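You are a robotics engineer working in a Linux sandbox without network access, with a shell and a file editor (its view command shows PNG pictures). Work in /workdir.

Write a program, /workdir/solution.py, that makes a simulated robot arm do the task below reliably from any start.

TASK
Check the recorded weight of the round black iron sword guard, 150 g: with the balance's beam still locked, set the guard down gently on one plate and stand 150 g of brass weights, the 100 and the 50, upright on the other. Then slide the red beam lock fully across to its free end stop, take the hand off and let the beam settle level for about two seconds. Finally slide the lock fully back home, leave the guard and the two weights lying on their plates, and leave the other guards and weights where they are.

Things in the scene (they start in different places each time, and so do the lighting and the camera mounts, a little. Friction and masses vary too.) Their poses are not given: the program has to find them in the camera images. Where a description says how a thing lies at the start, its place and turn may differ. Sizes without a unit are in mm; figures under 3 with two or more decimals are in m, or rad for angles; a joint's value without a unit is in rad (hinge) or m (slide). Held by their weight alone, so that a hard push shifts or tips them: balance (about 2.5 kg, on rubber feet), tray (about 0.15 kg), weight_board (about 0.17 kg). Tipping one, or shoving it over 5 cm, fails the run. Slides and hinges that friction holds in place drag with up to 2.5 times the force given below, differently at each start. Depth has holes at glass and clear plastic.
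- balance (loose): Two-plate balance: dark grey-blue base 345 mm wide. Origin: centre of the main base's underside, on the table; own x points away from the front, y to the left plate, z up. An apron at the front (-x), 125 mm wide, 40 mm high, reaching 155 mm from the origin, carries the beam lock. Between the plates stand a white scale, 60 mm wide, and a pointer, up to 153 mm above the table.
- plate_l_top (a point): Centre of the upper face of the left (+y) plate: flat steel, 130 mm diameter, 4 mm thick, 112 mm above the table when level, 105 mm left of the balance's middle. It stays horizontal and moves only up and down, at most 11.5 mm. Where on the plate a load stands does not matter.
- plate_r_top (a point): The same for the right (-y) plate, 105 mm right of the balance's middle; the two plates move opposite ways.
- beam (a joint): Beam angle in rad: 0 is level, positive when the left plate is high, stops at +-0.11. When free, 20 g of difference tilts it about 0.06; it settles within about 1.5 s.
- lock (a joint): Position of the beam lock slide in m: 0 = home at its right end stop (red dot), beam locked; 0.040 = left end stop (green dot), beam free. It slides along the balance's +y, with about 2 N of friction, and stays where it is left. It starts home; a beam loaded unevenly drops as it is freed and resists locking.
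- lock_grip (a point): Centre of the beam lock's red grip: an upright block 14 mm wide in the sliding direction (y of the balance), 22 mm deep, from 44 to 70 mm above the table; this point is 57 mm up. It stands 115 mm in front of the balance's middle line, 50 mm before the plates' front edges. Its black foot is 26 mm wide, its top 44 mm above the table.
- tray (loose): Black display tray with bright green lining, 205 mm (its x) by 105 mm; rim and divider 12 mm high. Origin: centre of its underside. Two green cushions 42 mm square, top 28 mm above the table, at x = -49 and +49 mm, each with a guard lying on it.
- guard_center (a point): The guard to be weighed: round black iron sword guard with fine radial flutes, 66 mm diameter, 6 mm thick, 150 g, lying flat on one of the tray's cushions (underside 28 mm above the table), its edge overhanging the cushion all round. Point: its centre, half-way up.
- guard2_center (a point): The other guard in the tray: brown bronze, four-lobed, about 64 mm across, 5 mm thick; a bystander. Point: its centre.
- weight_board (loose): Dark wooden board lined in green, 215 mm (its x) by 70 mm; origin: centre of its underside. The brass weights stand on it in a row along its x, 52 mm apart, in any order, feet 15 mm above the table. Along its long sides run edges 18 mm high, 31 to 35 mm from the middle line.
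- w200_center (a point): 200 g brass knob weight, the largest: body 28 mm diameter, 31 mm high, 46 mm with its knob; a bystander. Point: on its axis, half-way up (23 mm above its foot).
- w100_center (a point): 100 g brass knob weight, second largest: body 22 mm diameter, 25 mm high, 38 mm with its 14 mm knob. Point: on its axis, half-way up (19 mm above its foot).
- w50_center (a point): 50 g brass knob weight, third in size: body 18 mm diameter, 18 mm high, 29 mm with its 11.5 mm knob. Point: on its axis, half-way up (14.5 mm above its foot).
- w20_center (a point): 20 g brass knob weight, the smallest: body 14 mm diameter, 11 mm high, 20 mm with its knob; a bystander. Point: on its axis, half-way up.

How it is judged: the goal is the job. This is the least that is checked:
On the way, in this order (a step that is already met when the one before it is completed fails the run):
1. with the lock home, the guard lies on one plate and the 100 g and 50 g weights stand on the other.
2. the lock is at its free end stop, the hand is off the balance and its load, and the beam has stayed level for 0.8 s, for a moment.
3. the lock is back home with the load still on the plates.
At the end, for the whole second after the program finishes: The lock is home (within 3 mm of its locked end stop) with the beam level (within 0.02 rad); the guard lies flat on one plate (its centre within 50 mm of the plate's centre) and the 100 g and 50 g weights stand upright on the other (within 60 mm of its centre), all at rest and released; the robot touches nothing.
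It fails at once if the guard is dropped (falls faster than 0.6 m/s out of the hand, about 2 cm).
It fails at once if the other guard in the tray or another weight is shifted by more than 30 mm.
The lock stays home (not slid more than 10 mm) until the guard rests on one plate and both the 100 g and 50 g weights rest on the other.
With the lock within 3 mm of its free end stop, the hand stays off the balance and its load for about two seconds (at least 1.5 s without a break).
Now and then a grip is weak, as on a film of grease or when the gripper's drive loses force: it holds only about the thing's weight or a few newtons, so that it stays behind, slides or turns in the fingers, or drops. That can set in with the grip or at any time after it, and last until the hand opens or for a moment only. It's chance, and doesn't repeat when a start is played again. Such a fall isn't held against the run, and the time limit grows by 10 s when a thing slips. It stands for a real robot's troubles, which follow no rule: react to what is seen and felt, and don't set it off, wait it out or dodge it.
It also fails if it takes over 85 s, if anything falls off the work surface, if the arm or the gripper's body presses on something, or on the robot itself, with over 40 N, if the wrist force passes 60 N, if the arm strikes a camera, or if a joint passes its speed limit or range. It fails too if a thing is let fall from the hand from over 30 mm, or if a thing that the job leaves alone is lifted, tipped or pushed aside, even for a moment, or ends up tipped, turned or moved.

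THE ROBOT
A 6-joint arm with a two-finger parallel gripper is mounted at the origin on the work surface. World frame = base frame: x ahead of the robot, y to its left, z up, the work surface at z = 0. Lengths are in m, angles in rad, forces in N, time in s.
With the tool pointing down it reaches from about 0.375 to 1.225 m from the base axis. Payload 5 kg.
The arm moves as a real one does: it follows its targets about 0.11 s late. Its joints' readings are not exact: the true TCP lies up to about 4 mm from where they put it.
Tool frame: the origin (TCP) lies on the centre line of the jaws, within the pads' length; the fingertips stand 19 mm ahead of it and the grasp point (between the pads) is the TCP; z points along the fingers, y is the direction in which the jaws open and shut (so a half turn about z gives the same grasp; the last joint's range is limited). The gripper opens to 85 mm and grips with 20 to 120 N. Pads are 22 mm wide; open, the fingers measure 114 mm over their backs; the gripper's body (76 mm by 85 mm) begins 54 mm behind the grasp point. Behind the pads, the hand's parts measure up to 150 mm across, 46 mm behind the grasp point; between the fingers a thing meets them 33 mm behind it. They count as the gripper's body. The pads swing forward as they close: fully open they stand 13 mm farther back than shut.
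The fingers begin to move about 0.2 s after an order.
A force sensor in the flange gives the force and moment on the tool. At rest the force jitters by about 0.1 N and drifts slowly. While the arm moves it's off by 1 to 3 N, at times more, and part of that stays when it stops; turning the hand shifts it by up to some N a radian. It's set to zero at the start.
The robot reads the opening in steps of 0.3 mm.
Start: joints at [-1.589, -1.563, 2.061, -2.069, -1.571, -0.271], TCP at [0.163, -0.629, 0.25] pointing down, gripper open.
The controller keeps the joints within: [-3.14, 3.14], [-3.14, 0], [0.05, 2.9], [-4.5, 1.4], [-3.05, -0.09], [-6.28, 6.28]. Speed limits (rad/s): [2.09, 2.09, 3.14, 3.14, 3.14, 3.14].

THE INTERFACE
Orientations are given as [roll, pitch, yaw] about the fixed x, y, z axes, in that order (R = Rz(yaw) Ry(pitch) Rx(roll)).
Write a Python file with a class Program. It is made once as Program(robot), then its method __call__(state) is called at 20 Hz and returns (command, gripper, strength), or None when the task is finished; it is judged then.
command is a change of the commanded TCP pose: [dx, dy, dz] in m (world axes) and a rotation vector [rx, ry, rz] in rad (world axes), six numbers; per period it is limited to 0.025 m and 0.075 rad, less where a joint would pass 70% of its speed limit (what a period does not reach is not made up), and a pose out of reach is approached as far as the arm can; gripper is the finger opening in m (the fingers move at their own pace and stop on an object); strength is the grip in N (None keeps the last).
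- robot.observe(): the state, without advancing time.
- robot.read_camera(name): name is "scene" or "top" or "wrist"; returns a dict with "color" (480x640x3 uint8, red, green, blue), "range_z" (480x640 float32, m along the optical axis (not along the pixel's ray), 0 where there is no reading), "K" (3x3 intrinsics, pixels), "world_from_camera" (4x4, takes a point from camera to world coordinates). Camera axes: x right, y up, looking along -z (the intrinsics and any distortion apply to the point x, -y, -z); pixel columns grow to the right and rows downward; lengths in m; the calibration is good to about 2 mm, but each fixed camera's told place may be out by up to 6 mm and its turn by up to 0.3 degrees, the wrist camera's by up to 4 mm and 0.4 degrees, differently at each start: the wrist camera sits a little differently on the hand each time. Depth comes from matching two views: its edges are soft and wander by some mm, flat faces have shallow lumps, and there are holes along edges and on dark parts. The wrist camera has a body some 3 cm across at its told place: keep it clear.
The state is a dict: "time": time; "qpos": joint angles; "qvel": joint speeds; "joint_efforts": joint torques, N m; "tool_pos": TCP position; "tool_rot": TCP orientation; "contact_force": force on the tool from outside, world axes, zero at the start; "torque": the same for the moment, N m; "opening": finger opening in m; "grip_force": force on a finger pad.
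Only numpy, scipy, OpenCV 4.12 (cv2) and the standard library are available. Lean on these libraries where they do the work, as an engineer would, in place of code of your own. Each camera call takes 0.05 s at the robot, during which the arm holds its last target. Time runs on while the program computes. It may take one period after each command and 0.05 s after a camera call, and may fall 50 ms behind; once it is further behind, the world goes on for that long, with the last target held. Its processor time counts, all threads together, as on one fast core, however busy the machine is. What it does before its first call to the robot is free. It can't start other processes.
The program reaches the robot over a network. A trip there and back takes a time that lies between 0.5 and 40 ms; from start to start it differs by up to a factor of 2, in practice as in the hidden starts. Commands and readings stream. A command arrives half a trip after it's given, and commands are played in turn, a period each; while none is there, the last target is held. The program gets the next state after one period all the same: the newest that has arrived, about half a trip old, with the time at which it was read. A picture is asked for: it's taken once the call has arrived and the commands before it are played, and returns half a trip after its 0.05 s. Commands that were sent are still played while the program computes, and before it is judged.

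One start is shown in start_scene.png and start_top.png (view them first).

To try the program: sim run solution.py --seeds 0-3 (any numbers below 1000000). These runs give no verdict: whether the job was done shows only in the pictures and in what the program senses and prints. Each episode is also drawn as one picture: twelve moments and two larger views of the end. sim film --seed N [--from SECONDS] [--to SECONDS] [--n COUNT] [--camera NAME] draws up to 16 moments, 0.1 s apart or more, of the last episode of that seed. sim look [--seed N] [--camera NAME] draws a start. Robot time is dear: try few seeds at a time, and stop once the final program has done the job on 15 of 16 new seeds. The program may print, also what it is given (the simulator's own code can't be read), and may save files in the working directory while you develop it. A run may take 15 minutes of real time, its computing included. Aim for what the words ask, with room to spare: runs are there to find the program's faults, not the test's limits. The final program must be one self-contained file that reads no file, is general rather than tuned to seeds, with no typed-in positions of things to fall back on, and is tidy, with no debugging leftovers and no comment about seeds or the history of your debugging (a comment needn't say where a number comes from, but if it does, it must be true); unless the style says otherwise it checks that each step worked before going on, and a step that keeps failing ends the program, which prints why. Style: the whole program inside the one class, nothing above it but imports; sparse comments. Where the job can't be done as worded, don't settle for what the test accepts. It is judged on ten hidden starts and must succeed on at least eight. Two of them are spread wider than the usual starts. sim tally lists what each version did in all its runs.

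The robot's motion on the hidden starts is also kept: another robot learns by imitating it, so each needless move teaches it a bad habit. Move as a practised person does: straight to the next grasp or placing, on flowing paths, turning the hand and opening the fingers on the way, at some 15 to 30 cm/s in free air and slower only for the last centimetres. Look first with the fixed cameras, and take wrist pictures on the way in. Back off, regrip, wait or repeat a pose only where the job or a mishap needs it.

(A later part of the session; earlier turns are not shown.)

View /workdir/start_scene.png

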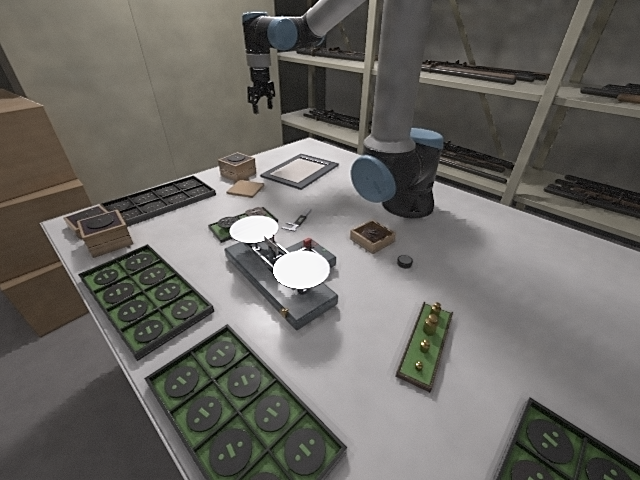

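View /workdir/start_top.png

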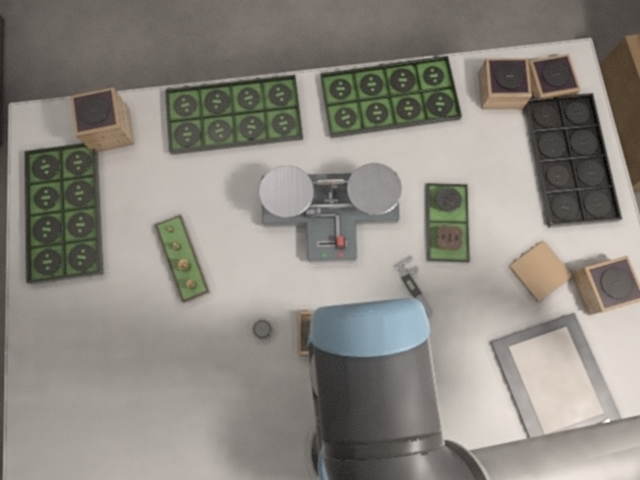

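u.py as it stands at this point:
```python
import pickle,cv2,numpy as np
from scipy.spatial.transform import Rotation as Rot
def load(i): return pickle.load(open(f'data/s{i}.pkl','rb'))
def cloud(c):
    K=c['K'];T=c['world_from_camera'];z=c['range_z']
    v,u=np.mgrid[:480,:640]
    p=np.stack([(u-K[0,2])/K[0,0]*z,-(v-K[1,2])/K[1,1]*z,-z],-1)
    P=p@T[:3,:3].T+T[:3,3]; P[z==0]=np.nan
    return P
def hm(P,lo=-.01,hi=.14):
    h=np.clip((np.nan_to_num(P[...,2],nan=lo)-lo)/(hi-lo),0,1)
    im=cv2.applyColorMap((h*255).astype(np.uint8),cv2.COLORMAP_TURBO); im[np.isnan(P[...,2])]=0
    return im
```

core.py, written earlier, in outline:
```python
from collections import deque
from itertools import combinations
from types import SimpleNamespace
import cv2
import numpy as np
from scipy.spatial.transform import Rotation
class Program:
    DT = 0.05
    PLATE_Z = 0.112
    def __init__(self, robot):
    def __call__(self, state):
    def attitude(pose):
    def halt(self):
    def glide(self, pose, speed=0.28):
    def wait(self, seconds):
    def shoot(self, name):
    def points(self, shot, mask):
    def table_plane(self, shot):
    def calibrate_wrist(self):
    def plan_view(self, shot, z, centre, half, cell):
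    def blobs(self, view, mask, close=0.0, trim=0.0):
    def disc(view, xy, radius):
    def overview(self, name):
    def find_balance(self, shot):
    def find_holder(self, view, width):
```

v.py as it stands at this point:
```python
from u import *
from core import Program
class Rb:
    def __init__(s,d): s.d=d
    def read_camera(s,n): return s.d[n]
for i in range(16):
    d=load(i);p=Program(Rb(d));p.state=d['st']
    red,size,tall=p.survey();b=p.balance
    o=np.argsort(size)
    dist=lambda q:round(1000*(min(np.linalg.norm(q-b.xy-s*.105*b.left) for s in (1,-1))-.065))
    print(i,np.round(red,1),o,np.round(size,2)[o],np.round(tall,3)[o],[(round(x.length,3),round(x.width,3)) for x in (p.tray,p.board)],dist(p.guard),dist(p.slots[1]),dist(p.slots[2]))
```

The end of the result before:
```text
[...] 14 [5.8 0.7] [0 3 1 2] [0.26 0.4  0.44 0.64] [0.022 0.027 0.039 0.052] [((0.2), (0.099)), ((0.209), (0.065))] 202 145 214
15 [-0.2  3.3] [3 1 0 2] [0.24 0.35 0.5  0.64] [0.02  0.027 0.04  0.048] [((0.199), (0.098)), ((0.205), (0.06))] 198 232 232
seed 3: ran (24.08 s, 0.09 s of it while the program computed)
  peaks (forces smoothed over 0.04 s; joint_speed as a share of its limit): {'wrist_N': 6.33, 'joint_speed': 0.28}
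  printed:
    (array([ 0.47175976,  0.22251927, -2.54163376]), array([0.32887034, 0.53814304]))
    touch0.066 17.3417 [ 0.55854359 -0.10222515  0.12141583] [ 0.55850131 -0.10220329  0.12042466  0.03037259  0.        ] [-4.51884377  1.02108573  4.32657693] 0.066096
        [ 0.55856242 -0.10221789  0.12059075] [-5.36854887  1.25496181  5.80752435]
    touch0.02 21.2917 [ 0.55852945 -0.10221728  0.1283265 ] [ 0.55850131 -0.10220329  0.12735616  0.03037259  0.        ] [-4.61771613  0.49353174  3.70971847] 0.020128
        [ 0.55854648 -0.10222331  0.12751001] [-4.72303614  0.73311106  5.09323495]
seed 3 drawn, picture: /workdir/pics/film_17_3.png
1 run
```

```bash
cd /workdir; cat > v.py <<'E'
from u import *
from core import Program
np.set_printoptions(suppress=True,linewidth=200,precision=4)
log,pics,mount,bal,guard,slots=pickle.load(open('data/ex.pkl','rb'))
class Rb:
    def read_camera(s,n): return s.c
p=Program(Rb());p.mount=mount
ims=[];pv=[]
for k,(c,st) in pics.items():
    p.robot.c=c;sh=p.shoot('scene' if k=='scene' else 'wrist')
    ims.append(c['color'][...,::-1])
    xy=st['tool_pos'][:2]
    if k=='scene': continue
    z={'g':.031,'w':.035,'l':.07,'p':.112}[k[0]]
    v=p.plan_view(sh,z,xy,.08,.0005)
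    h=np.dstack([v.height]*3)
    f=lambda a:cv2.applyColorMap(np.clip(a,0,255).astype(np.uint8),cv2.COLORMAP_TURBO)
    if k[0]!='p':pv.append(np.vstack([f(v.light),f(v.red*5+128),f(v.yellow*5+64),hm(h,z-.03,z+.03)]))
    print(k,st['time'],st['tool_pos'],sh.eye,np.nanmedian(v.height[p.disc(v,xy,.025)]),p.table_plane(sh)@[*xy,1])
cv2.imwrite('pics/a.png',np.vstack([np.hstack(ims[i*3:i*3+3]) for i in range(3)]))
cv2.imwrite('pics/b.png',np.hstack(pv))
print(log[::6][:,[0,1,2,3,6,7,8,9,10,11,12,13,14]])
m=(log[:,0]>16.6)&(log[:,0]<18);print(log[m][:,[0,3,8,9,10,11]])
E
python3 v.py
```

View /workdir/pics/a.png

View /workdir/pics/b.png

```text
guard_m 2.9 [ 0.6272 -0.2888  0.147 ] [ 0.6992 -0.2826  0.2588] 0.031291664 -0.0024865200315578543
guard 3.7917 [ 0.6271 -0.2886  0.075 ] [ 0.6991 -0.2825  0.1954] 0.031446174 -0.002382890649567663
w100_m 6.8333 [0.6594 0.2634 0.1669] [0.7308 0.2752 0.279 ] 0.013028353 -0.0024466711061215257
w100 7.7333 [0.6592 0.2645 0.095 ] [0.7306 0.2757 0.2154] 0.013123885 -0.002327493158194852
lock_m 9.925 [ 0.4452 -0.016   0.184 ] [ 0.5154 -0.0127  0.2977] 0.038825497 -0.0025642939624128847
lock 10.8167 [ 0.441  -0.0207  0.115 ] [ 0.513  -0.0153  0.2354] 0.038926303 -0.002544276955748908
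plate 12.5167 [ 0.5585 -0.1022  0.2   ] [ 0.6306 -0.0968  0.3204] 0.11032449 -0.0022655476162708765
plate0.066 13.7 [ 0.5585 -0.1022  0.137 ] [ 0.6306 -0.0968  0.2574] 0.11024707 -0.002305267552016308
plate0.02 18.7917 [ 0.5585 -0.1022  0.137 ] [ 0.6306 -0.0968  0.2574] 0.11087243 -0.002377138900142812
[[ 0.      0.1628 -0.6292  0.2503  0.1626 -0.6294  0.2503  0.      0.      0.      0.0854  0.      0.085 ]
 [ 0.55    0.1968 -0.6043  0.2466  0.168  -0.6255  0.2498 -0.9415 -0.7489  0.8512  0.0851  0.      0.085 ]
 [ 0.85    0.2646 -0.5546  0.2393  0.2204 -0.5872  0.2441 -0.6427  2.9849 -1.2493  0.0851  0.      0.085 ]
 [ 1.15    0.3325 -0.5047  0.2319  0.2883 -0.5375  0.2368 -1.7825  0.6155 -0.7502  0.0851  0.      0.085 ]
 [ 1.45    0.4005 -0.4548  0.2246  0.3563 -0.4876  0.2294  0.3905 -0.5255  0.3303  0.0851  0.      0.085 ]
 [ 1.75    0.4685 -0.405   0.2172  0.4242 -0.4378  0.222  -0.8918 -1.0136  1.0696  0.0851  0.      0.085 ]
 [ 2.05    0.5365 -0.3551  0.2098  0.4922 -0.388   0.2147 -4.0877  0.5034 -0.1413  0.0851  0.      0.085 ]
 [ 2.35    0.6033 -0.3061  0.2015  0.5601 -0.3381  0.2073 -1.7527  1.2537 -0.2669  0.0851  0.      0.085 ]
 [ 2.65    0.6271 -0.2886  0.1583  0.6179 -0.2958  0.1918 -0.3999  1.594  -0.841   0.0851  0.      0.085 ]
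 [ 3.0417  0.6271 -0.2886  0.097   0.6268 -0.2884  0.1215 -3.2898 -0.786  -2.4524  0.0849  0.      0.085 ]
 [ 3.3417  0.6271 -0.2886  0.075   0.627  -0.2885  0.0835 -3.2296 -0.9205 -1.8625  0.0849  0.      0.085 ]
 [ 3.6417  0.6271 -0.2886  0.075   0.6271 -0.2886  0.075  -2.4875 -0.0087  0.1373  0.0849  0.      0.085 ]
 [ 4.0333  0.6271 -0.2886  0.0851  0.6271 -0.2886  0.0752 -2.6182 -0.2969 -0.2401  0.0849  0.      0.085 ]
 [ 4.3333  0.6271 -0.2884  0.1581  0.6269 -0.2885  0.1064 -3.1778 -1.8024 -3.0592  0.0849  0.      0.085 ]
 [ 4.6333  0.6296 -0.2469  0.1997  0.6279 -0.2824  0.1809 -4.0254 -0.9192  0.6353  0.0851  0.      0.085 ]
 [ 4.9333  0.6344 -0.1642  0.2     0.6315 -0.2182  0.1999 -2.6461 -0.0406 -1.4403  0.0849  0.      0.085 ]
 [ 5.2333  0.6392 -0.0812  0.2     0.6363 -0.1354  0.2    -3.0432 -2.9692  0.2955  0.0849  0.      0.085 ]
 [ 5.5333  0.644   0.0018  0.2     0.6411 -0.0524  0.2    -2.6923  0.1009 -0.6721  0.0849  0.      0.085 ]
 [ 5.8333  0.6488  0.0847  0.2     0.6459  0.0305  0.2    -2.6753 -0.6833 -0.8384  0.0849  0.      0.085 ]
 [ 6.1333  0.6536  0.1677  0.2     0.6507  0.1134  0.2    -2.2653 -1.939  -0.2774  0.0849  0.      0.085 ]
 [ 6.4333  0.6582  0.2462  0.1966  0.6555  0.1963  0.2    -2.1442 -0.5912 -1.3601  0.0849  0.      0.045 ]
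 [ 6.7333  0.6592  0.2645  0.1475  0.6593  0.2584  0.1844 -1.9938  1.7142  1.2108  0.0647  0.      0.045 ]
 [ 7.1333  0.6592  0.2645  0.0984  0.6596  0.2646  0.125  -1.3571  0.2864 -1.6618  0.0449  0.      0.045 ]
 [ 7.4333  0.6592  0.2645  0.095   0.659   0.2644  0.0957 -2.6638  0.2648 -0.755   0.0449  0.      0.045 ]
 [ 7.7333  0.6592  0.2645  0.0953  0.6592  0.2645  0.095  -2.6937 -0.3277  0.1112  0.0449  0.      0.045 ]
 [ 8.125   0.6592  0.2645  0.1346  0.659   0.2644  0.101  -2.5392 -0.741  -1.4807  0.0449  0.      0.045 ]
 [ 8.425   0.6481  0.2499  0.1957  0.6589  0.2637  0.1609 -2.2473 -1.1295  0.2946  0.0449  0.      0.045 ]
 [ 8.725   0.6005  0.1877  0.2     0.633   0.2296  0.1993 -0.949   0.9555 -0.9814  0.0449  0.      0.045 ]
 [ 9.025   0.5501  0.1219  0.2     0.5832  0.1646  0.2002 -0.5942  1.0233 -0.5159  0.0449  0.      0.045 ]
 [ 9.325   0.4997  0.0561  0.2     0.5328  0.0987  0.2002 -3.5406 -1.622  -0.3083  0.0449  0.      0.045 ]
 [ 9.625   0.4521 -0.0062  0.1965  0.4824  0.0328  0.2002 -2.8521  0.2814  0.6609  0.0449  0.      0.03  ]
 [ 9.925   0.441  -0.0207  0.1471  0.4452 -0.016   0.184  -2.1717 -1.1263  1.8395  0.0299  0.      0.03  ]
 [10.3167  0.441  -0.0207  0.1152  0.441  -0.0208  0.1296 -3.2239 -1.3381 -0.9125  0.0299  0.      0.03  ]
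 [10.6167  0.441  -0.0207  0.115   0.4409 -0.0207  0.1151 -3.2651 -0.2881 -0.1504  0.0299  0.      0.03  ]
 [11.0167  0.441  -0.0207  0.1196  0.441  -0.0207  0.115  -2.7151  0.1641  0.0509  0.0299  0.      0.03  ]
 [11.3167  0.4448 -0.0234  0.1812  0.4408 -0.0207  0.1362 -4.2216  0.173  -2.6939  0.0299  0.      0.066 ]
 [11.6167  0.4997 -0.0615  0.2     0.4593 -0.0332  0.194  -3.4983  1.1706  0.6639  0.052   0.      0.066 ]
 [11.9167  0.5547 -0.0995  0.2     0.5234 -0.0778  0.2003 -0.968   0.1596  0.568   0.0661  0.      0.066 ]
 [12.2167  0.5585 -0.1022  0.2     0.5575 -0.1015  0.2    -3.1465 -0.3109 -0.1271  0.0661  0.      0.066 ]
 [12.5167  0.5585 -0.1022  0.1997  0.5585 -0.1022  0.2    -2.8588  0.0886 -0.4477  0.0661  0.      0.066 ]
 [13.      0.5585 -0.1022  0.1576  0.5588 -0.1024  0.1927 -2.6814  0.352   1.3974  0.0661  0.      0.066 ]
 [13.3     0.5585 -0.1022  0.137   0.5583 -0.1021  0.1436 -3.6112 -0.8074 -1.4002  0.0661  0.      0.066 ]
 [13.6     0.5585 -0.1022  0.137   0.5585 -0.1022  0.137  -2.6777  0.2491 -0.1593  0.0661  0.      0.066 ]
 [13.9917  0.5585 -0.1022  0.137   0.5585 -0.1022  0.137  -2.5068 -0.1146  0.3395  0.0661  0.      0.066 ]
 [14.2917  0.5585 -0.1022  0.137   0.5585 -0.1022  0.137  -2.3874  0.158  -0.1711  0.0661  0.      0.066 ]
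 [14.5917  0.5585 -0.1022  0.1366  0.5585 -0.1022  0.137  -2.538   0.5107  0.1191  0.0661  0.      0.066 ]
 [14.8917  0.5585 -0.1022  0.1349  0.5585 -0.1022  0.136  -2.9718  0.4792  0.1453  0.0661  0.      0.066 ]
 [15.1917  0.5585 -0.1022  0.1331  0.5585 -0.1022  0.1343 -2.2724  0.0885  0.154   0.0661  0.      0.066 ]
 [15.4917  0.5585 -0.1022  0.1313  0.5585 -0.1022  0.1325 -2.7572 -0.2395 -0.2673  0.0661  0.      0.066 ]
 [15.7917  0.5585 -0.1022  0.1295  0.5585 -0.1022  0.1307 -2.1298  0.2091  0.1227  0.0661  0.      0.066 ]
 [16.0917  0.5585 -0.1022  0.1277  0.5585 -0.1022  0.1288 -2.9186 -0.0874 -0.2875  0.0661  0.      0.066 ]
 [16.3917  0.5585 -0.1022  0.1258  0.5585 -0.1022  0.127  -2.9312 -0.3648  0.4865  0.0661  0.      0.066 ]
 [16.6917  0.5585 -0.1022  0.124   0.5585 -0.1022  0.1252 -3.0408 -0.2942 -0.1415  0.0661  0.      0.066 ]
 [16.9917  0.5585 -0.1022  0.1222  0.5585 -0.1022  0.1234 -2.8585  0.0957  0.3893  0.0661  0.1721  0.066 ]
 [17.2917  0.5585 -0.1022  0.1204  0.5585 -0.1022  0.1217 -4.026   0.7087  3.4472  0.0661  1.745   0.066 ]
 [17.5917  0.5585 -0.1022  0.1204  0.5586 -0.1022  0.1206 -5.1565  1.2949  5.6281  0.0661  2.7941  0.066 ]
 [17.8917  0.5585 -0.1022  0.1204  0.5586 -0.1022  0.1206 -5.4326  0.9306  5.925   0.0661  2.8019  0.066 ]
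 [18.1917  0.5585 -0.1022  0.1334  0.5585 -0.1022  0.1228 -1.2439  2.4829  0.5464  0.0656  0.847   0.02  ]
 [18.4917  0.5585 -0.1022  0.137   0.5586 -0.1022  0.1362 -2.2765 -0.2961 -0.2551  0.0215  0.      0.02  ]
 [18.7917  0.5585 -0.1022  0.137   0.5585 -0.1022  0.137  -2.4382  0.3847 -1.1257  0.0201  0.      0.02  ]
 [19.1917  0.5585 -0.1022  0.137   0.5585 -0.1022  0.137  -2.7269  0.2464 -1.0312  0.0201  0.      0.02  ]
 [19.4917  0.5585 -0.1022  0.137   0.5585 -0.1022  0.137  -2.7224 -0.1101 -0.6751  0.0201  0.      0.02  ]
 [19.7917  0.5585 -0.1022  0.1361  0.5585 -0.1022  0.1369 -2.2445 -0.2497 -0.4904  0.0201  0.      0.02  ]
 [20.0917  0.5585 -0.1022  0.1343  0.5585 -0.1022  0.1355 -2.7303  0.3983 -0.2279  0.0201  0.      0.02  ]
 [20.3917  0.5585 -0.1022  0.1325  0.5585 -0.1022  0.1337 -2.9707 -0.3023 -0.3785  0.0201  0.      0.02  ]
 [20.6917  0.5585 -0.1022  0.1307  0.5585 -0.1022  0.1319 -2.7162 -0.0931 -0.2877  0.0201  0.      0.02  ]
 [20.9917  0.5585 -0.1022  0.1289  0.5585 -0.1022  0.1301 -2.8459  0.2947  0.3793  0.0201  0.1625  0.02  ]
 [21.2917  0.5585 -0.1022  0.1274  0.5585 -0.1022  0.1283 -4.6177  0.4935  3.7097  0.0201  1.7148  0.02  ]
 [21.5917  0.5585 -0.1022  0.1274  0.5586 -0.1022  0.1275 -5.1865  0.9743  4.9306  0.0201  2.4831  0.02  ]
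 [21.8917  0.5585 -0.1022  0.1276  0.5585 -0.1022  0.1275 -4.723   0.7331  5.0932  0.0201  2.4838  0.02  ]
 [22.1917  0.5585 -0.1022  0.1697  0.5583 -0.1021  0.1341 -2.7922  0.352  -2.1811  0.0201  0.      0.02  ]
 [22.4917  0.5585 -0.1022  0.2     0.5589 -0.1024  0.1883 -3.4115  0.4776  1.7421  0.0201  0.      0.02  ]]
[[16.6417  0.1243  0.1255 -3.2459  0.3521  0.5058]
 [16.6917  0.124   0.1252 -3.0408 -0.2942 -0.1415]
 [16.7417  0.1237  0.1249 -2.714  -0.2817  0.1171]
 [16.7917  0.1234  0.1246 -2.9856  0.1263  0.018 ]
 [16.8417  0.1231  0.1243 -2.5954  0.3974 -0.1506]
 [16.8917  0.1228  0.124  -3.5075  0.2952 -0.2608]
 [16.9417  0.1225  0.1237 -3.3661  0.9312  0.184 ]
 [16.9917  0.1222  0.1234 -2.8585  0.0957  0.3893]
 [17.0417  0.1219  0.1231 -3.2502  0.4202  1.3267]
 [17.0917  0.1216  0.1228 -3.1817  0.7739  1.744 ]
 [17.1417  0.1213  0.1226 -3.4941  0.9982  1.4481]
 [17.1917  0.121   0.1223 -3.3887  0.8179  2.8141]
 [17.2417  0.1207  0.122  -3.9269  0.4715  2.97  ]
 [17.2917  0.1204  0.1217 -4.026   0.7087  3.4472]
 [17.3417  0.1204  0.1214 -4.5188  1.0211  4.3266]
 [17.3917  0.1204  0.1211 -5.0241  1.0179  4.8055]
 [17.4417  0.1204  0.1209 -5.4335  1.2079  5.5703]
 [17.4917  0.1204  0.1207 -5.1022  1.3846  5.5139]
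 [17.5417  0.1204  0.1206 -5.3429  1.1752  5.7824]
 [17.5917  0.1204  0.1206 -5.1565  1.2949  5.6281]
 [17.6417  0.1204  0.1206 -5.4543  1.4941  5.7495]
 [17.6917  0.1204  0.1206 -5.659   1.0827  5.8374]
 [17.7417  0.1204  0.1206 -5.8385  1.9289  5.574 ]
 [17.7917  0.1204  0.1206 -5.5388  1.5567  5.7457]
 [17.8417  0.1204  0.1206 -5.2438  1.2565  5.8392]
 [17.8917  0.1204  0.1206 -5.4326  0.9306  5.925 ]
 [17.9417  0.1207  0.1206 -5.3685  1.255   5.8075]
 [17.9917  0.1219  0.1206 -5.5802  1.4141  5.727 ]]
```

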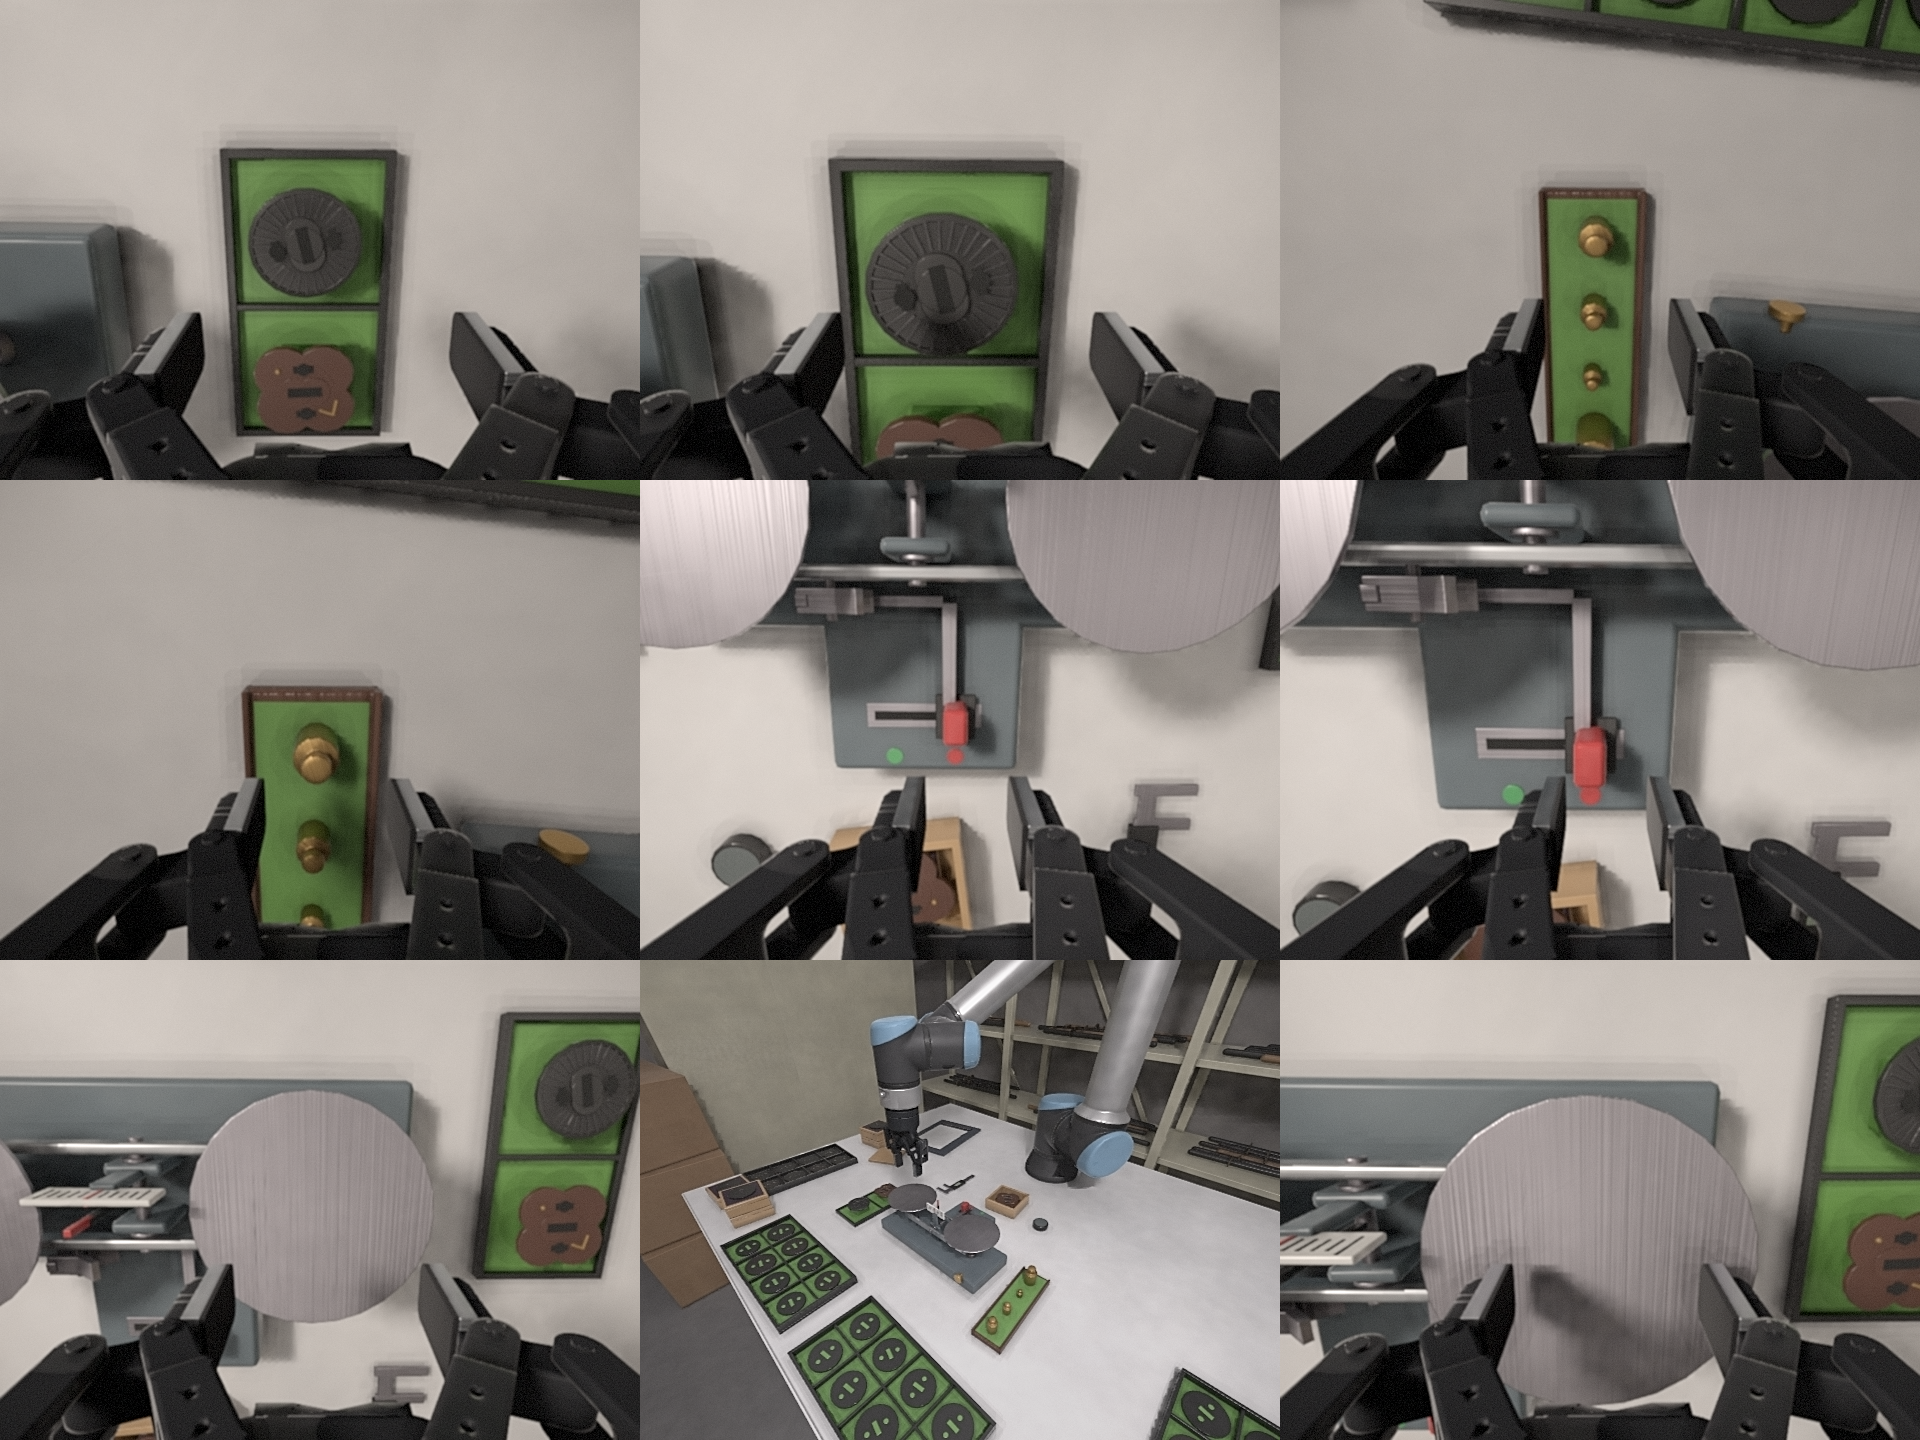

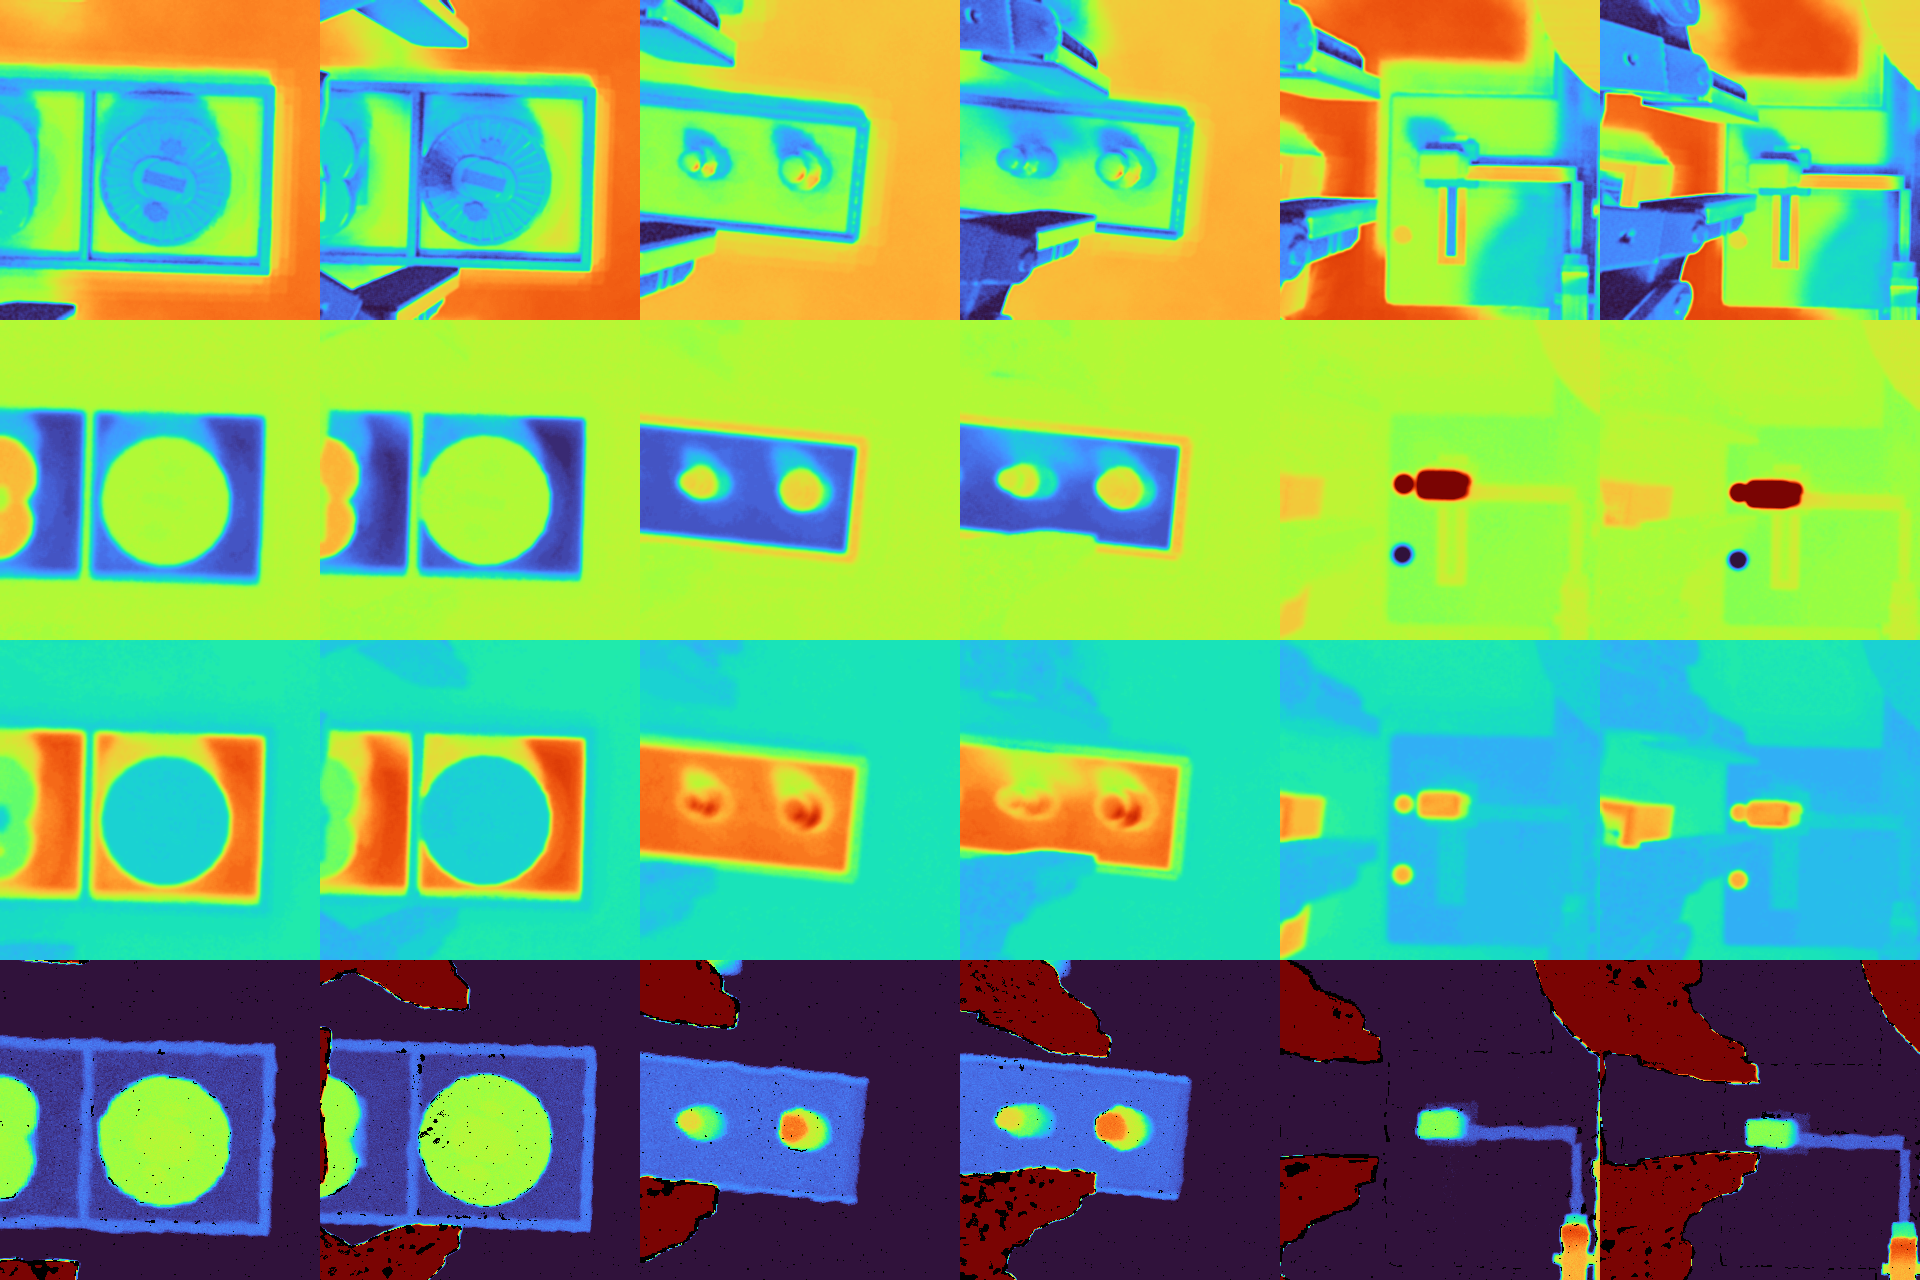

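```bash
cd /workdir; cat > v.py <<'E'
from u import *
from core import Program
np.set_printoptions(suppress=True,linewidth=200,precision=4)
log,pics,mount,bal,guard,slots=pickle.load(open('data/ex.pkl','rb'))
class Rb:
    def read_camera(s,n): return s.c
p=Program(Rb());p.mount=mount
ims=[]
for k in ('w100_m','w100'):
  for j in (2,1):
    p.robot.c=pics[k][0];sh=p.shoot('wrist')
    P=p.points(sh,np.ones((480,640),bool)); lab=cv2.cvtColor(sh.color,cv2.COLOR_RGB2Lab)[np.isfinite(sh.depth)].astype(float)-128
    m=(np.linalg.norm(P[:,:2]-slots[j],axis=1)<.025)&(P[:,2]<.06);q=P[m]
    top=np.percentile(q[q[:,2]>.02,2],97);c=q[q[:,2]>top-.004].mean(0);print(k,j,top-.013,c,np.percentile(lab[m][q[:,2]>top-.014],[10,50,90],axis=0).T[1:])
    im=np.zeros((600,450,3),np.uint8)
    for mm,col,ax,o in ((abs(q[:,1]-c[1])<.002,(0,255,0),0,0),(abs(q[:,0]-c[0])<.004,(0,128,255),1,0)):
        for a in q[mm]: cv2.circle(im,(int(225+(a[ax]-c[ax])*1e4),int(550-(a[2]-.013)*1e4)),1,col)
    im[50::100,::5]=255; im[::5,25::100]=255
    ims.append(im)
cv2.imwrite('pics/a.png',np.hstack(ims))
d=load(0);a,b=d['top'],d['top2'];m=(a['range_z']>0)&(b['range_z']>0)
print(np.std(cv2.blur(np.where(m,a['range_z']-b['range_z'],0),(9,9))[340:440,20:250]))
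E
python3 v.py
```

View /workdir/pics/a.png

```text
w100_m 2 0.03811767024682309 [0.6606 0.2679 0.0499] [[ 2.  6.  7.]
 [19. 26. 31.]]
w100_m 1 0.028813411392444352 [0.6073 0.264  0.0407] [[-4.  4.  6.]
 [20. 24. 29.]]
w100 2 0.03833240286777275 [0.661  0.2685 0.0501] [[ 3.   5.   7. ]
 [19.  25.  30.1]]
w100 1 0.029195979729873908 [0.6082 0.264  0.041 ] [[-4.  3.  5.]
 [15. 20. 24.]]
0.0013970922
```

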